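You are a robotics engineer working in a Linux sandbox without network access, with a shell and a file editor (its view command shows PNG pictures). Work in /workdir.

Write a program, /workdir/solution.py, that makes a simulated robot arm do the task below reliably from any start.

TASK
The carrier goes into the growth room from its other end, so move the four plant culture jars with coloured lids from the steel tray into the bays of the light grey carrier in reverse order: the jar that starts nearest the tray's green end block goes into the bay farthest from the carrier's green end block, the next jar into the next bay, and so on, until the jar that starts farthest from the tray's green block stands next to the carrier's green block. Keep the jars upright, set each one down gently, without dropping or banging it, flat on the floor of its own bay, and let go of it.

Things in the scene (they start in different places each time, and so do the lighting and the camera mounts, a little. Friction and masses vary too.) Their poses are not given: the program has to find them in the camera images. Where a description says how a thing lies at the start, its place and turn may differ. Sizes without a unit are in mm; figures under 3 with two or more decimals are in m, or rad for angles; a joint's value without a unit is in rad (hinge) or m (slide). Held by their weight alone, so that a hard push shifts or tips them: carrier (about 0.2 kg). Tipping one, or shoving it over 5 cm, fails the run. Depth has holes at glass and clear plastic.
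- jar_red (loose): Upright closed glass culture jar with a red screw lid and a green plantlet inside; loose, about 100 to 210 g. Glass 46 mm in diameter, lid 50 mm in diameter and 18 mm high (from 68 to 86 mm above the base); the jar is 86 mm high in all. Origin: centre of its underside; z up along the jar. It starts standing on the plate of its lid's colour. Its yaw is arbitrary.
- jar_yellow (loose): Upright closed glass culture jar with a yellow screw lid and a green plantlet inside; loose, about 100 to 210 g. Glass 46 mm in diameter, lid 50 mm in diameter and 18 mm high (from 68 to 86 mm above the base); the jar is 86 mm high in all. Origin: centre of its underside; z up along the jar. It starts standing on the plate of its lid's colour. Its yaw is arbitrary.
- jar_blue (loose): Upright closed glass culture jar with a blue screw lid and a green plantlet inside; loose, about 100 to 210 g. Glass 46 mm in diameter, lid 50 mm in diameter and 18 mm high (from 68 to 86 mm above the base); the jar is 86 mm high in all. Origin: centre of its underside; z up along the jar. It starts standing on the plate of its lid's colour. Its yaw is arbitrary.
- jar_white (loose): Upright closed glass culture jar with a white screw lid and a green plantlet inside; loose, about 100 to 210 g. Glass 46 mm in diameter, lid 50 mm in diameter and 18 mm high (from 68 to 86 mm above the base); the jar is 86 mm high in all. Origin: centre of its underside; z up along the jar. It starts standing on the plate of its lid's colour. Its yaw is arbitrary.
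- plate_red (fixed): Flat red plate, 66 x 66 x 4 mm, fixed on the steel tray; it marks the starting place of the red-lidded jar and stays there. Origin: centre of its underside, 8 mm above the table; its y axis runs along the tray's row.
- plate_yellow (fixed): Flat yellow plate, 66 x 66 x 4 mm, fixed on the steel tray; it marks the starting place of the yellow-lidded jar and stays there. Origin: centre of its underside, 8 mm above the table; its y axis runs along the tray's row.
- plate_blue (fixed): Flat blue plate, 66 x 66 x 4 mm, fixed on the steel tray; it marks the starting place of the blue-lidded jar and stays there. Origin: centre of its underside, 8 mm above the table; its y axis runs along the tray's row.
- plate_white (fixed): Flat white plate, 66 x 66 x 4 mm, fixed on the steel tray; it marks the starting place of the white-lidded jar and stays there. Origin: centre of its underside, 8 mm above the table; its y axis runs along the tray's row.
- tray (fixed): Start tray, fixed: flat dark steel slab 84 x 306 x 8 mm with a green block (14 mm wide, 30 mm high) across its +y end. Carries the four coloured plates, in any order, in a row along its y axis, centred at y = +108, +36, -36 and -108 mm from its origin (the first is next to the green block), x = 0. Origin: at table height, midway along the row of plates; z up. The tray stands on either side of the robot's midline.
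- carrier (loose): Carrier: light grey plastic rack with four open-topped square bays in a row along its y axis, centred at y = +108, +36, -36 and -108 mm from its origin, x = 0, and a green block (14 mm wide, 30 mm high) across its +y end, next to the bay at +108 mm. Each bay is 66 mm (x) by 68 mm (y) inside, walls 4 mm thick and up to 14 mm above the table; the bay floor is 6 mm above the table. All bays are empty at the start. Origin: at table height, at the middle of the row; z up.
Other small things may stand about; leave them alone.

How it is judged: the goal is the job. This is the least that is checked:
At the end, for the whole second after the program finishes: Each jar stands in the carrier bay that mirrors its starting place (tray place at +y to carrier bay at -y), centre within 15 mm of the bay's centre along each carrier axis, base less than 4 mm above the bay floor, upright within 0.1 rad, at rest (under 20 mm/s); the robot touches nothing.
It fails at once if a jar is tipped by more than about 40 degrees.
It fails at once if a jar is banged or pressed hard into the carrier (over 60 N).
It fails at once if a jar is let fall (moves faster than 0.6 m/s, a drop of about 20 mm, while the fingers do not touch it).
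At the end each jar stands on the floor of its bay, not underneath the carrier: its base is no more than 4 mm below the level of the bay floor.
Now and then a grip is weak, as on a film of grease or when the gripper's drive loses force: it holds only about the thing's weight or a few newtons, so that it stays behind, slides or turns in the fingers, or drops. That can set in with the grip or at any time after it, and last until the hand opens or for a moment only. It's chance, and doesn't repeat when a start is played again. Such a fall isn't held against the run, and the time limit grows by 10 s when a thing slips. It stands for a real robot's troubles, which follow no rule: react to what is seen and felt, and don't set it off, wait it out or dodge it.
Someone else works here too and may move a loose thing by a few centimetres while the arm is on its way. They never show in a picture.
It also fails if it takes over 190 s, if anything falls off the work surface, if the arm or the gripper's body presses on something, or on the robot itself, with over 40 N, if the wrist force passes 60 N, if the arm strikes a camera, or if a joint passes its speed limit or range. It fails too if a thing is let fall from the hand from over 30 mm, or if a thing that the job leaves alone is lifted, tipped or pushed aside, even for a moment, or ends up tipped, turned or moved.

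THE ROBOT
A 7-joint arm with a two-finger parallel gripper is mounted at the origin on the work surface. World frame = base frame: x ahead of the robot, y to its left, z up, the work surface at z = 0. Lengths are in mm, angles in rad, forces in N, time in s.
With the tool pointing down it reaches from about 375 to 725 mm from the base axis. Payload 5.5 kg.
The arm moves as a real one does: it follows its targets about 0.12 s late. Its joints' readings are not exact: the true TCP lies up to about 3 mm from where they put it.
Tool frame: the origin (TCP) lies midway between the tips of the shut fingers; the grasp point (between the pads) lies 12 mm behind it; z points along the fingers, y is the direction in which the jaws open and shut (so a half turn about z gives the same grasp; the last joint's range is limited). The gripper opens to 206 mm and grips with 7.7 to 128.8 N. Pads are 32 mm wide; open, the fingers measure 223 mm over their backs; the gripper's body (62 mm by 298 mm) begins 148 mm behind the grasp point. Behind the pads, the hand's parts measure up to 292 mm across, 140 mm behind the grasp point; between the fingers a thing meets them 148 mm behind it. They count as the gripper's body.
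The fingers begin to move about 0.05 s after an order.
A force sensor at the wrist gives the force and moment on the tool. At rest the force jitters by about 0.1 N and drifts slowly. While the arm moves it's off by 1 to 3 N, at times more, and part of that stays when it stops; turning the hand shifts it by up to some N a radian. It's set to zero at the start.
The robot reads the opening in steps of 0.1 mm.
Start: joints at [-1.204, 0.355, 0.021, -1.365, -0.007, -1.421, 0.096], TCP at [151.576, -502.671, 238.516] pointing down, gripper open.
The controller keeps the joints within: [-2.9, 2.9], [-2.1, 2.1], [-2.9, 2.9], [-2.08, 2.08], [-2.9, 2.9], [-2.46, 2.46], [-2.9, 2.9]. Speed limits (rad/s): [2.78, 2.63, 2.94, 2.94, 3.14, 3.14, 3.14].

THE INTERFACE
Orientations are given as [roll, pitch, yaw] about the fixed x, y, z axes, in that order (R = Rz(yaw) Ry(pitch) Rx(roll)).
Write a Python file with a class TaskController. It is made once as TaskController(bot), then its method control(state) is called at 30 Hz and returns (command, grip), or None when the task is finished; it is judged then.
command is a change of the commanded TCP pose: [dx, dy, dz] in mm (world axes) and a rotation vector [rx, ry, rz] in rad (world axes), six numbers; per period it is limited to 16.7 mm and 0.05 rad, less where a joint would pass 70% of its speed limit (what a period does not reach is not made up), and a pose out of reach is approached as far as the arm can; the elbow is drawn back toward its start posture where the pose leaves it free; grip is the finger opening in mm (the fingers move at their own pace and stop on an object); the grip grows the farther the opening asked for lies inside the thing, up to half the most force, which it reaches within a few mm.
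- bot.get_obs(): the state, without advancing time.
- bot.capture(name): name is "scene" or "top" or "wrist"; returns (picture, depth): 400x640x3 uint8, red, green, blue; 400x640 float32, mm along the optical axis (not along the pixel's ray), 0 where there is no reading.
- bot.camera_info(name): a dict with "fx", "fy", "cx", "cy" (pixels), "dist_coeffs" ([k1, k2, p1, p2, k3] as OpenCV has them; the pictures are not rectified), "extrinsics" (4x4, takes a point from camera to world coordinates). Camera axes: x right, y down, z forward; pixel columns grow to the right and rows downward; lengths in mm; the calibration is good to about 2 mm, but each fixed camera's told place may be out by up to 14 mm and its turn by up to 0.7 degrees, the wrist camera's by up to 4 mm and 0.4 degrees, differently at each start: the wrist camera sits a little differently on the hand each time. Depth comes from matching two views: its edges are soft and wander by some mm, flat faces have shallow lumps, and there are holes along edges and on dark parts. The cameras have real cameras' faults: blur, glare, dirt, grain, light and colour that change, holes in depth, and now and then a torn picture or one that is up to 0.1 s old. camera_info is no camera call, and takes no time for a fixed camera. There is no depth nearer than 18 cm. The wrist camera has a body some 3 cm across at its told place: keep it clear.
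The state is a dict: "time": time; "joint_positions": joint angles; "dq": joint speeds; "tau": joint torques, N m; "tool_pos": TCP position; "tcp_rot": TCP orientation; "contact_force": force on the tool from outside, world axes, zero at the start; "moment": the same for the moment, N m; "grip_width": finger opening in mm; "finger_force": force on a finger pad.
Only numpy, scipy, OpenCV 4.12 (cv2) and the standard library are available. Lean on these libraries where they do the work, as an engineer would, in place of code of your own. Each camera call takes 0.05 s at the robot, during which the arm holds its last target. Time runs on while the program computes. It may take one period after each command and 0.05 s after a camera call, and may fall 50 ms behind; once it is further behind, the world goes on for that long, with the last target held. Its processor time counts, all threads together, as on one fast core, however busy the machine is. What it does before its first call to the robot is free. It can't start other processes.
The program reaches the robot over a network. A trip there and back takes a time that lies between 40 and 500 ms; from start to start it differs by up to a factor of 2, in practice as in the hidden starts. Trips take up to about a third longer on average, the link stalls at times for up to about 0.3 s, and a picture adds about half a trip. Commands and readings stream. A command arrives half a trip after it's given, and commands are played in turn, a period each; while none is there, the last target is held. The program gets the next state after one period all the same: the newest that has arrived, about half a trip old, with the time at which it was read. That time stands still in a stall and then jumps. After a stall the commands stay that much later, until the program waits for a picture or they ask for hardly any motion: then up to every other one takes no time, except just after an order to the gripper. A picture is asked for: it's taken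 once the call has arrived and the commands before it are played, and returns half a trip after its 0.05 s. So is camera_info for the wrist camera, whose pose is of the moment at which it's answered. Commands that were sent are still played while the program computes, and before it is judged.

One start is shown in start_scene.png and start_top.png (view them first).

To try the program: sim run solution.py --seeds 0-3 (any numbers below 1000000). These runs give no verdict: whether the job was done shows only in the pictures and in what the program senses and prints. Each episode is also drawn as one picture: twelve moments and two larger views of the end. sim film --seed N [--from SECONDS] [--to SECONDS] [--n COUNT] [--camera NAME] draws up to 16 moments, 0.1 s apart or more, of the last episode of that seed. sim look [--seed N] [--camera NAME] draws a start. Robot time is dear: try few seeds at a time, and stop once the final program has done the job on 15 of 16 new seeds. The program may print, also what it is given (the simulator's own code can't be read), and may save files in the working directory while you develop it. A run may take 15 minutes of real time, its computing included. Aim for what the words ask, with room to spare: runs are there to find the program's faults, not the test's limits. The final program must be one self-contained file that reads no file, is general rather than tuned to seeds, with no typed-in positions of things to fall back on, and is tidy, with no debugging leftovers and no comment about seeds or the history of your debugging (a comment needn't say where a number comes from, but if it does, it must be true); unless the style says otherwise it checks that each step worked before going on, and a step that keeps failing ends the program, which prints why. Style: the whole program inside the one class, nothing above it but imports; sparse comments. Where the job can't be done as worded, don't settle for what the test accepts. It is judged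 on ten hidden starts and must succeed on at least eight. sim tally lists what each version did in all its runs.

View /workdir/start_scene.png

View /workdir/start_top.png

```bash
cd /workdir; ls -la; sim --help; sim run --help; sim look --help; sim film --help; nproc; python3 -c "import numpy,scipy,cv2;print(numpy.__version__,scipy.__version__,cv2.__version__)"
```

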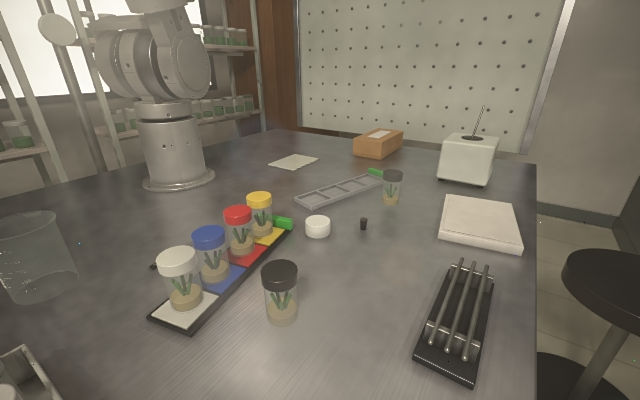

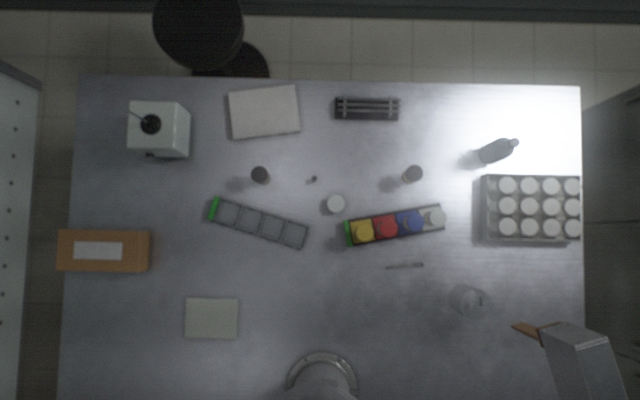

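```text
total 576
drwxr-xr-x  3 agent agent   4096 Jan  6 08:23 .
drwxr-xr-x 23 root  root    4096 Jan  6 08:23 ..
drwxr-xr-x  2 agent agent   4096 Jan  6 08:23 pics
-rw-r--r--  1 agent agent 269758 Jan  1  1970 start_scene.png
-rw-r--r--  1 agent agent 306436 Jan  1  1970 start_top.png
usage: sim [-h] {run,look,film,tally} ...

positional arguments:
  {run,look,film,tally}

options:
  -h, --help            show this help message and exit
usage: sim run [-h] [--seeds SEEDS] [--film] program

positional arguments:
  program

options:
  -h, --help     show this help message and exit
  --seeds SEEDS
  --film
usage: sim look [-h] [--seed SEED] [--camera CAMERA]

options:
  -h, --help       show this help message and exit
  --seed SEED
  --camera CAMERA
usage: sim film [-h] [--seed SEED] [--from START] [--to STOP] [--n N]
                [--camera CAMERA]

options:
  -h, --help       show this help message and exit
  --seed SEED
  --from START
  --to STOP
  --n N
  --camera CAMERA
4
2.3.5 1.16.1 4.12.0
```

```bash
cd /workdir; mkdir -p d; cat > cap.py <<'E'
import numpy as np, cv2, pickle, time, os
class TaskController:
    def __init__(s,bot):
        s.bot=bot
    def control(s,st):
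        print(st)
        out={'st':st}
        for n in ['top','scene','wrist']:
            t=s.bot.get_obs()['time']
            out[n]=s.bot.capture(n)+(s.bot.camera_info(n),)
            print(n,out[n][2],t,s.bot.get_obs()['time'])
        k=len([f for f in os.listdir('d') if f.startswith('s')])
        pickle.dump(out,open('d/s%d_%d.pkl'%(k,int(time.time()*1000)%100000),'wb'))
        return None
E
sim run cap.py --seeds 0-3; ls d pics
```

```text
seed 0: ran (2.9 s)
  peaks (forces smoothed over 0.04 s; joint_speed as a share of its limit): {'wrist_N': 0.06, 'joint_speed': 0.0}
  printed:
    {'time': 0.0, 'joint_positions': array([-1.2035039 ,  0.35517251,  0.02126431, -1.36593015, -0.00733369,
           -1.42151048,  0.09550693]), 'dq': array([-0.00173686, -0.00066569, -0.00140713, -0.0004607 ,  0.00119982,
            0.0034519 ,  0.000246  ]), 'tau': array([-5.72116000e-02, -6.39484795e+01, -3.55772405e+00,  2.88372492e+01,
           -2.11626430e+00,  2.82613822e-02,  5.51056742e-02]), 'tool_pos': array([ 151.48290817, -502.27230086,  238.10215376]), 'tcp_rot': array([-3.14154006e+00,  9.51991804e-04, -1.27797564e+00]), 'contact_force': array([0., 0., 0.]), 'moment': array([-0.00301075, -0.00194746, -0.00452864]), 'finger_force': 0.0, 'grip_width': 205.653}
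    top {'fx': 382.3, 'fy': 382.3, 'cx': 322.2, 'cy': 206.3, 'dist_coeffs': array([0., 0., 0., 0., 0.]), 'extrinsics': array([[-1.30386851e-02, -9.97269544e-01,  7.26873352e-02,
             4.59343544e+02],
           [-9.99913896e-01,  1.28964903e-02, -2.42525579e-03,
            -1.38075128e+01],
           [ 1.48122223e-03, -7.27126986e-02, -9.97351828e-01,
             1.18223567e+03],
           [ 0.00000000e+00,  0.00000000e+00,  0.00000000e+00,
             1.00000000e+00]])} 0.0 0.325
    scene {'fx': 291.0111111111112, 'fy': 291.0111111111112, 'cx': 317.72777777777776, 'cy': 204.23333333333332, 'dist_coeffs': array([0., 0., 0., 0., 0.]), 'extrinsics': array([[ 8.19166970e-01,  2.61635217e-01, -5.10404240e-01,
             8.68532561e+02],
           [ 5.73552881e-01, -3.71186743e-01,  7.30244818e-01,
            -4.95210662e+02],
           [ 1.60247446e-03, -8.90936258e-01, -4.54125552e-01,
             3.46915596e+02],
           [ 0.00000000e+00,  0.00000000e+00,  0.00000000e+00,
             1.00000000e+00]])} 0.325 0.75
    wrist {'fx': 406.7777777777778, 'fy': 406.7777777777778, 'cx': 319.7888888888889, 'cy': 202.98888888888888, 'dist_coeffs': array([0., 0., 0., 0., 0.]), 'extrinsics': array([[-9.57667487e-01, -2.82781958e-01, -5.39198348e-02,
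             1.91984222e+02],
           [-2.87874503e-01,  9.41440894e-01,  1.75548606e-01,
            -5.61338565e+02],
           [ 1.12035906e-03,  1.83639338e-01, -9.82993051e-01,
             4.95546804e+02],
           [ 0.00000000e+00,  0.00000000e+00,  0.00000000e+00,
             1.00000000e+00]])} 0.75 1.475
seed 1: ran (3.78 s)
  peaks (forces smoothed over 0.04 s; joint_speed as a share of its limit): {'wrist_N': 0.06, 'joint_speed': 0.0}
  printed:
    {'time': 0.0, 'joint_positions': array([-1.20349944,  0.3551766 ,  0.02125809, -1.36593459, -0.00733243,
           -1.42149868,  0.09549811]), 'dq': array([-1.49254596e-03, -4.52253602e-05,  1.78037692e-03,  9.84624616e-04,
            1.40954202e-03,  2.18373732e-03,  7.24651651e-04]), 'tau': array([-4.91498677e-02, -6.38884926e+01, -3.52888614e+00,  2.89086569e+01,
           -2.06282869e+00,  5.13005715e-02,  5.41664400e-02]), 'tool_pos': array([ 151.48344571, -502.27441309,  238.09862648]), 'tcp_rot': array([-3.14154057e+00,  9.48699725e-04, -1.27796835e+00]), 'contact_force': array([0., 0., 0.]), 'moment': array([ 0.00446891, -0.01022465,  0.00302507]), 'finger_force': 0.0, 'grip_width': 205.653}
    top {'fx': 382.3, 'fy': 382.3, 'cx': 322.2, 'cy': 206.3, 'dist_coeffs': array([0., 0., 0., 0., 0.]), 'extrinsics': array([[-1.98576846e-02, -9.96333471e-01,  8.32183079e-02,
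             4.31943310e+02],
           [-9.99773359e-01,  2.04271315e-02,  5.99688779e-03,
            -2.15089930e-01],
           [-7.67481135e-03, -8.30803630e-02, -9.96513297e-01,
             1.19694311e+03],
           [ 0.00000000e+00,  0.00000000e+00,  0.00000000e+00,
             1.00000000e+00]])} 0.0 0.4583
    scene {'fx': 291.0111111111112, 'fy': 291.0111111111112, 'cx': 317.72777777777776, 'cy': 204.23333333333332, 'dist_coeffs': array([0., 0., 0., 0., 0.]), 'extrinsics': array([[ 8.27953984e-01,  2.33186688e-01, -5.10015852e-01,
             8.74786903e+02],
           [ 5.60683339e-01, -3.25973303e-01,  7.61167261e-01,
            -5.14287648e+02],
           [ 1.12425210e-02, -9.16168857e-01, -4.00634786e-01,
             3.00879339e+02],
           [ 0.00000000e+00,  0.00000000e+00,  0.00000000e+00,
             1.00000000e+00]])} 0.4583 1.1583
    wrist {'fx': 406.7777777777778, 'fy': 406.7777777777778, 'cx': 319.7888888888889, 'cy': 202.98888888888888, 'dist_coeffs': array([0., 0., 0., 0., 0.]), 'extrinsics': array([[-9.57667481e-01, -2.82782003e-01, -5.39197029e-02,
             1.91981900e+02],
           [-2.87874522e-01,  9.41440918e-01,  1.75548449e-01,
            -5.61338971e+02],
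           [ 1.12027260e-03,  1.83639149e-01, -9.82993086e-01,
             4.95547884e+02],
           [ 0.00000000e+00,  0.00000000e+00,  0.00000000e+00,
             1.00000000e+00]])} 1.1583 2.275
seed 2: ran (3.18 s)
  peaks (forces smoothed over 0.04 s; joint_speed as a share of its limit): {'wrist_N': 0.06, 'joint_speed': 0.0}
  printed:
    {'time': 0.0, 'joint_positions': array([-1.20349343,  0.35517676,  0.02126096, -1.36593056, -0.00733728,
           -1.4214951 ,  0.09550109]), 'dq': array([ 0.00097532,  0.00062137,  0.00097775, -0.0016787 ,  0.0012033 ,
            0.00133126,  0.00020821]), 'tau': array([-5.82937874e-02, -6.39435538e+01, -3.61854137e+00,  2.88365949e+01,
           -2.09983023e+00,  3.23326107e-02, -9.77969012e-03]), 'tool_pos': array([ 151.4873483 , -502.27770492,  238.10016558]), 'tcp_rot': array([-3.14154365e+00,  9.40896870e-04, -1.27796193e+00]), 'contact_force': array([0., 0., 0.]), 'moment': array([ 0.00112548,  0.00587169, -0.00319794]), 'finger_force': 0.0, 'grip_width': 205.653}
    top {'fx': 382.3, 'fy': 382.3, 'cx': 322.2, 'cy': 206.3, 'dist_coeffs': array([0., 0., 0., 0., 0.]), 'extrinsics': array([[ 1.32879375e-02, -9.96544675e-01,  8.19886606e-02,
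             4.50385843e+02],
           [-9.99629022e-01, -1.51890716e-02, -2.26077666e-02,
             1.29143711e+01],
           [ 2.37749811e-02, -8.16578340e-02, -9.96376810e-01,
             1.21119051e+03],
           [ 0.00000000e+00,  0.00000000e+00,  0.00000000e+00,
             1.00000000e+00]])} 0.0 0.3583
    scene {'fx': 291.0111111111112, 'fy': 291.0111111111112, 'cx': 317.72777777777776, 'cy': 204.23333333333332, 'dist_coeffs': array([0., 0., 0., 0., 0.]), 'extrinsics': array([[ 8.06949924e-01,  2.51946601e-01, -5.34186044e-01,
             8.85277306e+02],
           [ 5.90308912e-01, -3.73392327e-01,  7.15621100e-01,
            -4.82607907e+02],
           [-1.91626663e-02, -8.92805175e-01, -4.50035234e-01,
             3.24753109e+02],
           [ 0.00000000e+00,  0.00000000e+00,  0.00000000e+00,
             1.00000000e+00]])} 0.3583 0.8833
    wrist {'fx': 406.7777777777778, 'fy': 406.7777777777778, 'cx': 319.7888888888889, 'cy': 202.98888888888888, 'dist_coeffs': array([0., 0., 0., 0., 0.]), 'extrinsics': array([[-9.57667517e-01, -2.82781891e-01, -5.39196615e-02,
             1.91980840e+02],
           [-2.87874405e-01,  9.41440929e-01,  1.75548579e-01,
            -5.61339202e+02],
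           [ 1.12021702e-03,  1.83639262e-01, -9.82993065e-01,
             4.95548347e+02],
           [ 0.00000000e+00,  0.00000000e+00,  0.00000000e+00,
             1.00000000e+00]])} 0.8833 1.725
seed 3: ran (3.37 s)
  peaks (forces smoothed over 0.04 s; joint_speed as a share of its limit): {'wrist_N': 0.06, 'joint_speed': 0.0}
  printed:
    {'time': 0.0, 'joint_positions': array([-1.20349776,  0.35517595,  0.0212565 , -1.36593107, -0.00732642,
           -1.42150103,  0.09550249]), 'dq': array([ 1.03236936e-04,  9.51101016e-04, -3.53179153e-04, -1.28970901e-03,
            3.93873506e-04, -1.00973443e-04, -9.66372431e-06]), 'tau': array([ 2.60859701e-03, -6.39179373e+01, -3.58722285e+00,  2.87818116e+01,
           -2.10138978e+00,  6.71505385e-02,  6.66859718e-02]), 'tool_pos': array([ 151.48628824, -502.27390154,  238.09993591]), 'tcp_rot': array([-3.14153506e+00,  9.47414589e-04, -1.27797346e+00]), 'contact_force': array([0., 0., 0.]), 'moment': array([-0.00297425, -0.00413475, -0.00632275]), 'finger_force': 0.0, 'grip_width': 205.653}
    top {'fx': 382.3, 'fy': 382.3, 'cx': 322.2, 'cy': 206.3, 'dist_coeffs': array([0., 0., 0., 0., 0.]), 'extrinsics': array([[ 2.37101613e-02, -9.98555767e-01,  4.82100502e-02,
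             4.62484684e+02],
           [-9.99708708e-01, -2.34648546e-02,  5.64796967e-03,
            -3.38584500e+00],
           [-4.50857087e-03, -4.83299213e-02, -9.98821251e-01,
             1.21041317e+03],
           [ 0.00000000e+00,  0.00000000e+00,  0.00000000e+00,
             1.00000000e+00]])} 0.0 0.3833
    scene {'fx': 291.0111111111112, 'fy': 291.0111111111112, 'cx': 317.72777777777776, 'cy': 204.23333333333332, 'dist_coeffs': array([0., 0., 0., 0., 0.]), 'extrinsics': array([[ 8.09911883e-01,  2.62816065e-01, -5.24376255e-01,
             8.87104208e+02],
           [ 5.86529291e-01, -3.70674750e-01,  7.20127503e-01,
            -4.96241898e+02],
           [-5.11196072e-03, -8.90801856e-01, -4.54363205e-01,
             3.26607124e+02],
           [ 0.00000000e+00,  0.00000000e+00,  0.00000000e+00,
             1.00000000e+00]])} 0.3833 0.9667
    wrist {'fx': 406.7777777777778, 'fy': 406.7777777777778, 'cx': 319.7888888888889, 'cy': 202.98888888888888, 'dist_coeffs': array([0., 0., 0., 0., 0.]), 'extrinsics': array([[-9.57667587e-01, -2.82781635e-01, -5.39197536e-02,
             1.91983008e+02],
           [-2.87874170e-01,  9.41440993e-01,  1.75548620e-01,
            -5.61338123e+02],
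           [ 1.12034057e-03,  1.83639327e-01, -9.82993053e-01,
             4.95547449e+02],
           [ 0.00000000e+00,  0.00000000e+00,  0.00000000e+00,
             1.00000000e+00]])} 0.9667 1.9
4 run
d:
s0_86760.pkl
s1_86925.pkl
s2_86950.pkl
s3_87158.pkl

pics:
```

```bash
cd /workdir; cat > v.py <<'E'
import pickle,glob,cv2,numpy as np
rows=[]
for f in sorted(glob.glob('d/s*.pkl')):
    o=pickle.load(open(f,'rb'))
    im,d,ci=o['top']
    E=ci['extrinsics']
    v,u=np.mgrid[:400,:640]
    P=np.stack([(u-ci['cx'])/ci['fx']*d,(v-ci['cy'])/ci['fy']*d,d],-1)@E[:3,:3].T+E[:3,3]
    h=cv2.applyColorMap(np.clip((P[...,2]+20)*2,0,255).astype('u1'),cv2.COLORMAP_JET);h[d==0]=0
    rows.append(np.hstack([im[...,::-1],h,o['wrist'][0][...,::-1]]))
cv2.imwrite('v.png',np.vstack(rows))
E
python3 v.py
```

View /workdir/v.png

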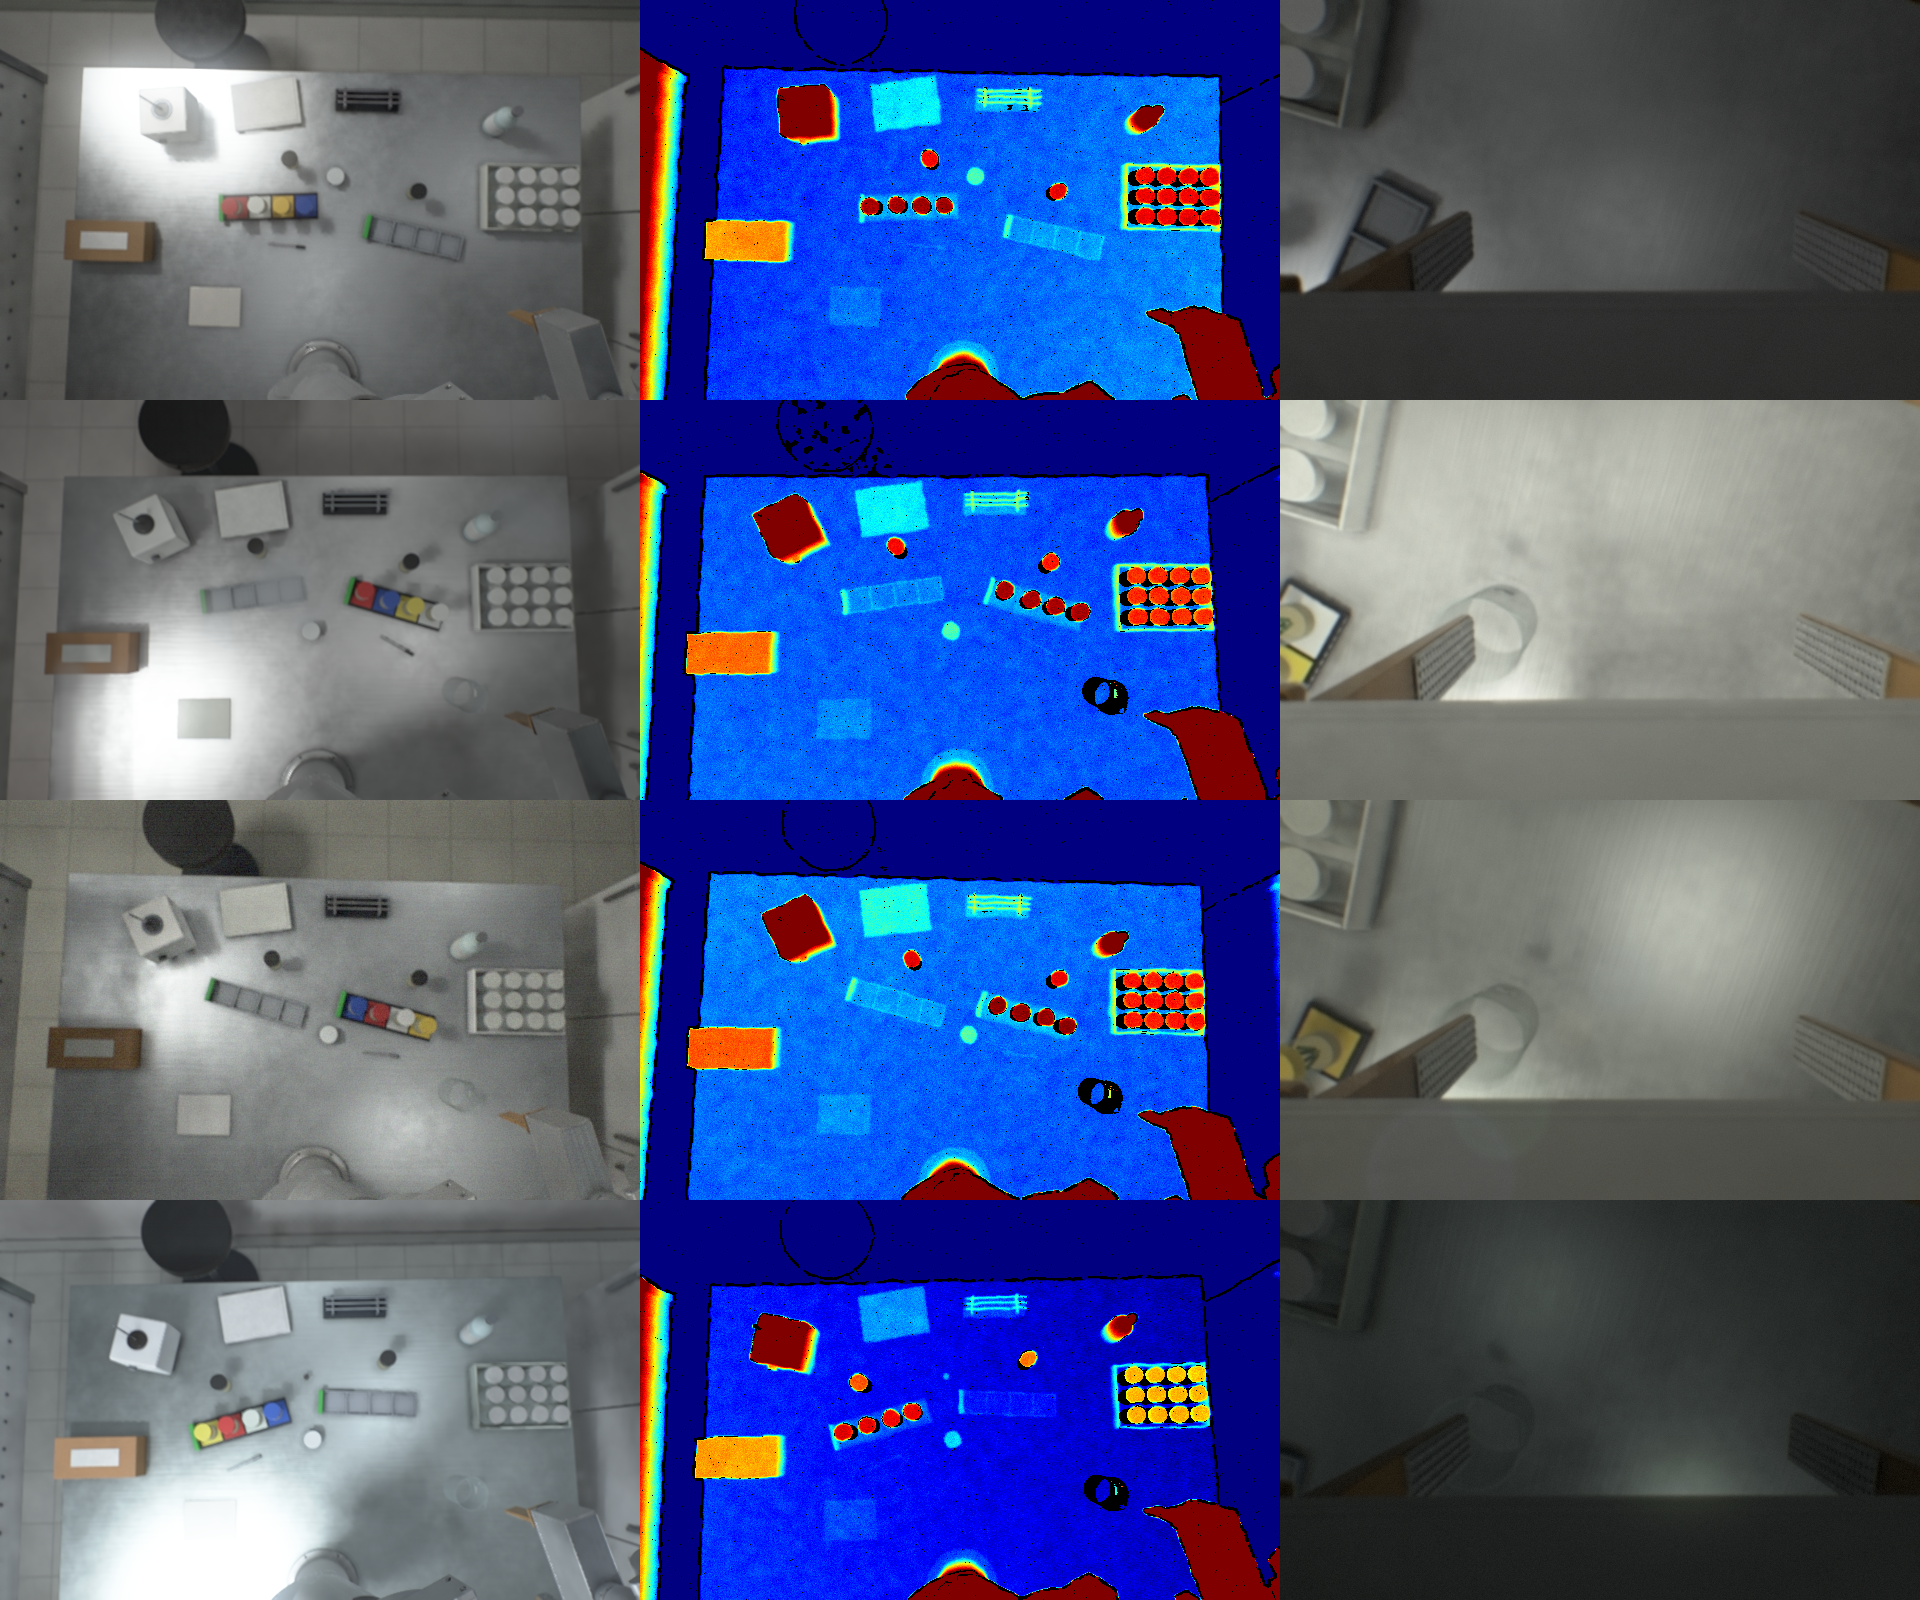

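```bash
cd /workdir; cat > v2.py <<'E'
import pickle,glob,cv2,numpy as np
from scipy import ndimage as ndi
rows=[]
for f in sorted(glob.glob('d/s*.pkl')):
    o=pickle.load(open(f,'rb'))
    im,d,ci=o['top']
    E=ci['extrinsics']
    v,u=np.mgrid[:400,:640]
    P=np.stack([(u-ci['cx'])/ci['fx']*d,(v-ci['cy'])/ci['fy']*d,d],-1)@E[:3,:3].T+E[:3,3]
    m=(d>0)&(abs(P[...,2])<35)&(P[...,0]>200)&(P[...,0]<800)&(abs(P[...,1])<600)
    Q=P[m];A=np.c_[Q[:,:2],np.ones(len(Q))];k=np.ones(len(Q),bool)
    for t in (15,8,4,3,3):
        c=np.linalg.lstsq(A[k],Q[k,2],rcond=None)[0];k=abs(Q[:,2]-A@c)<t
    H=P[...,2]-P[...,:2]@c[:2]-c[2]
    print(c,(Q[:,2]-A@c)[k].std())
    lab,n=ndi.label((H>20)&(d>0)&(abs(P[...,1])<450)&(P[...,0]>250))
    for i in range(1,n+1):
        mm=lab==i
        if mm.sum()>15:
            hh=np.percentile(H[mm],75); m2=mm&(H>hh-8)
            print('  ',mm.sum(),P[m2][:,:2].mean(0).round(),round(hh),np.median(im[m2],0))
    h=cv2.applyColorMap(np.clip((H+5)*6,0,255).astype('u1'),cv2.COLORMAP_JET);h[d==0]=0
    rows.append(cv2.resize(np.hstack([im[130:290,180:500,::-1],h[130:290,180:500]]),None,fx=3,fy=3,interpolation=cv2.INTER_NEAREST))
cv2.imwrite('v.png',np.vstack(rows))
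E
python3 v2.py
```

View /workdir/v.png

```text
[-2.96220175e-03 -7.66500822e-03  8.96104244e+00] 1.5830997139513556
   1110 [839. 153.] 23 [205. 206. 201.]
   316 [863. 251.] 23 [221. 223. 221.]
   1538 [780. 424.] 128 [233. 234. 232.]
   19 [891. 289.] 22 [224. 226. 226.]
   670 [ 863. -134.] 37 [69. 69. 71.]
   36 [862. 229.] 22 [218. 219. 216.]
   152 [780. 260.] 24 [223. 225. 223.]
   243 [656. 103.] 87 [101. 100.  96.]
   225 [615. -34.] 31 [165. 170. 168.]
   236 [ 568. -275.] 86 [43. 43. 43.]
   345 [510. 270.] 98 [166.5 103.   99. ]
   234 [517. 193.] 98 [186.  188.  179.5]
   270 [516. 122.] 98 [180. 155.  88.]
   242 [518.  56.] 97 [ 65.   79.5 130. ]
   103 [ 463. -137.] 29 [ 63. 126.  67.]
   945 [ 275. -442.] 503 [91. 93. 92.]
   174 [ 261. -396.] 707 [92. 93. 92.]
   576 [ 271. -154.] 752 [107. 108. 108.]
[-2.72069963e-03  2.23910972e-03  8.05323068e+00] 1.5754258662279048
   43 [918. 147.] 22 [142. 145. 141.]
   1142 [845. 205.] 23 [146. 148. 144.]
   44 [889. 128.] 23 [144. 146. 143.]
   632 [ 869. -127.] 37 [71. 74. 75.]
   111 [880. 288.] 23 [144. 147. 143.]
   1332 [772. 428.] 127 [146. 148. 145.]
   33 [860. 276.] 22 [145. 147. 144.]
   20 [815.  99.] 22 [143.  146.  142.5]
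   16 [801. 116.] 24 [148. 151. 147.]
   19 [781. 245.] 22 [145. 147. 144.]
   261 [716. 174.] 86 [48. 48. 47.]
   244 [ 665. -273.] 84 [40. 41. 40.]
   101 [591. -99.] 29 [ 57. 115.  61.]
   266 [ 583. -137.] 98 [126.  50.  49.]
   115 [562. 338.] 30 [108. 132. 112.]
   270 [ 555. -211.] 98 [ 50.  67. 116.]
   273 [ 536. -280.] 97 [142. 135.  69.]
   278 [ 518. -348.] 98 [143. 145. 143.]
   230 [471.  19.] 32 [150. 155. 154.]
   1423 [ 277. -439.] 508 [60. 63. 63.]
   22 [ 265. -449.] 319 [75. 65. 53.]
   22 [ 276. -414.] 677 [71. 71. 70.]
   179 [ 278. -150.] 740 [78. 80. 79.]
[5.00405845e-03 2.68522252e-03 6.82377832e+00] 1.5888071384313476
   19 [925. 120.] 22 [171. 174. 166.]
   322 [874. 147.] 23 [174. 177. 168.]
   32 [908. 207.] 22 [177. 177. 170.]
   779 [845. 253.] 23 [171. 173. 164.]
   628 [ 873. -124.] 36 [80. 81. 80.]
   1378 [763. 426.] 127 [175. 175. 169.]
   21 [815. 169.] 23 [171. 176. 165.]
   24 [804. 156.] 23 [177.  179.  170.5]
   470 [ 735. -441.] 123 [149. 162. 156.]
   249 [680. 139.] 85 [58. 59. 56.]
   244 [ 631. -298.] 86 [45. 45. 44.]
   109 [596. 329.] 31 [ 75. 127.  78.]
   112 [555. -70.] 28 [ 71. 138.  73.]
   245 [ 546. -114.] 98 [ 51.  70. 127.]
   261 [ 527. -182.] 98 [133.5  54.   52. ]
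   265 [ 514. -254.] 97 [168. 168. 162.]
   245 [ 489. -317.] 98 [160. 141.  68.]
   200 [461. -34.] 30 [182. 186. 181.]
   1279 [ 278. -440.] 509 [108. 110. 109.]
   514 [ 264. -389.] 719 [115. 115. 113.]
   818 [ 276. -149.] 758 [119. 119. 116.]
[-3.24740670e-03  1.05106327e-02 -4.76266618e+00] 1.582252321731943
   99 [883. 145.] 23 [191. 199. 203.]
   26 [896. 209.] 23 [193.5 201.  205. ]
   627 [ 854. -104.] 37 [104. 113. 119.]
   97 [874. 288.] 24 [197. 205. 209.]
   21 [875. 205.] 23 [196. 203. 208.]
   20 [864. 311.] 22 [196. 203. 208.]
   171 [824. 240.] 24 [198. 206. 210.]
   417 [809. 155.] 24 [199. 206. 211.]
   17 [834. 296.] 22 [200. 208. 212.]
   18 [817. 284.] 23 [199. 207. 212.]
   267 [ 752. -443.] 110 [162. 184. 192.]
   84 [781. 259.] 23 [200. 207. 212.]
   23 [795. 203.] 22 [200. 207. 212.]
   16 [766. 218.] 23 [198.5 206.  211. ]
   23 [758. 283.] 22 [199. 207. 211.]
   17 [755. 262.] 23 [202. 210. 215.]
   227 [ 664. -190.] 86 [67. 71. 74.]
   254 [603. 311.] 85 [66. 69. 71.]
   18 [627.  57.] 24 [92.  97.  99.5]
   97 [544.  11.] 29 [ 91. 175. 104.]
   269 [513. 152.] 99 [ 79. 113. 203.]
   267 [494. 213.] 98 [209. 222. 220.]
   250 [475. 282.] 99 [204.  89.  90.]
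   380 [458. 352.] 98 [224. 224. 120.]
   207 [430.  39.] 30 [219. 228. 233.]
   17 [ 267. -447.] 43 [137. 150. 154.]
   1291 [ 269. -434.] 513 [ 90.  97. 103.]
   186 [ 256. -393.] 698 [90. 96. 99.]
   868 [ 261. -141.] 771 [ 97. 104. 107.]
```

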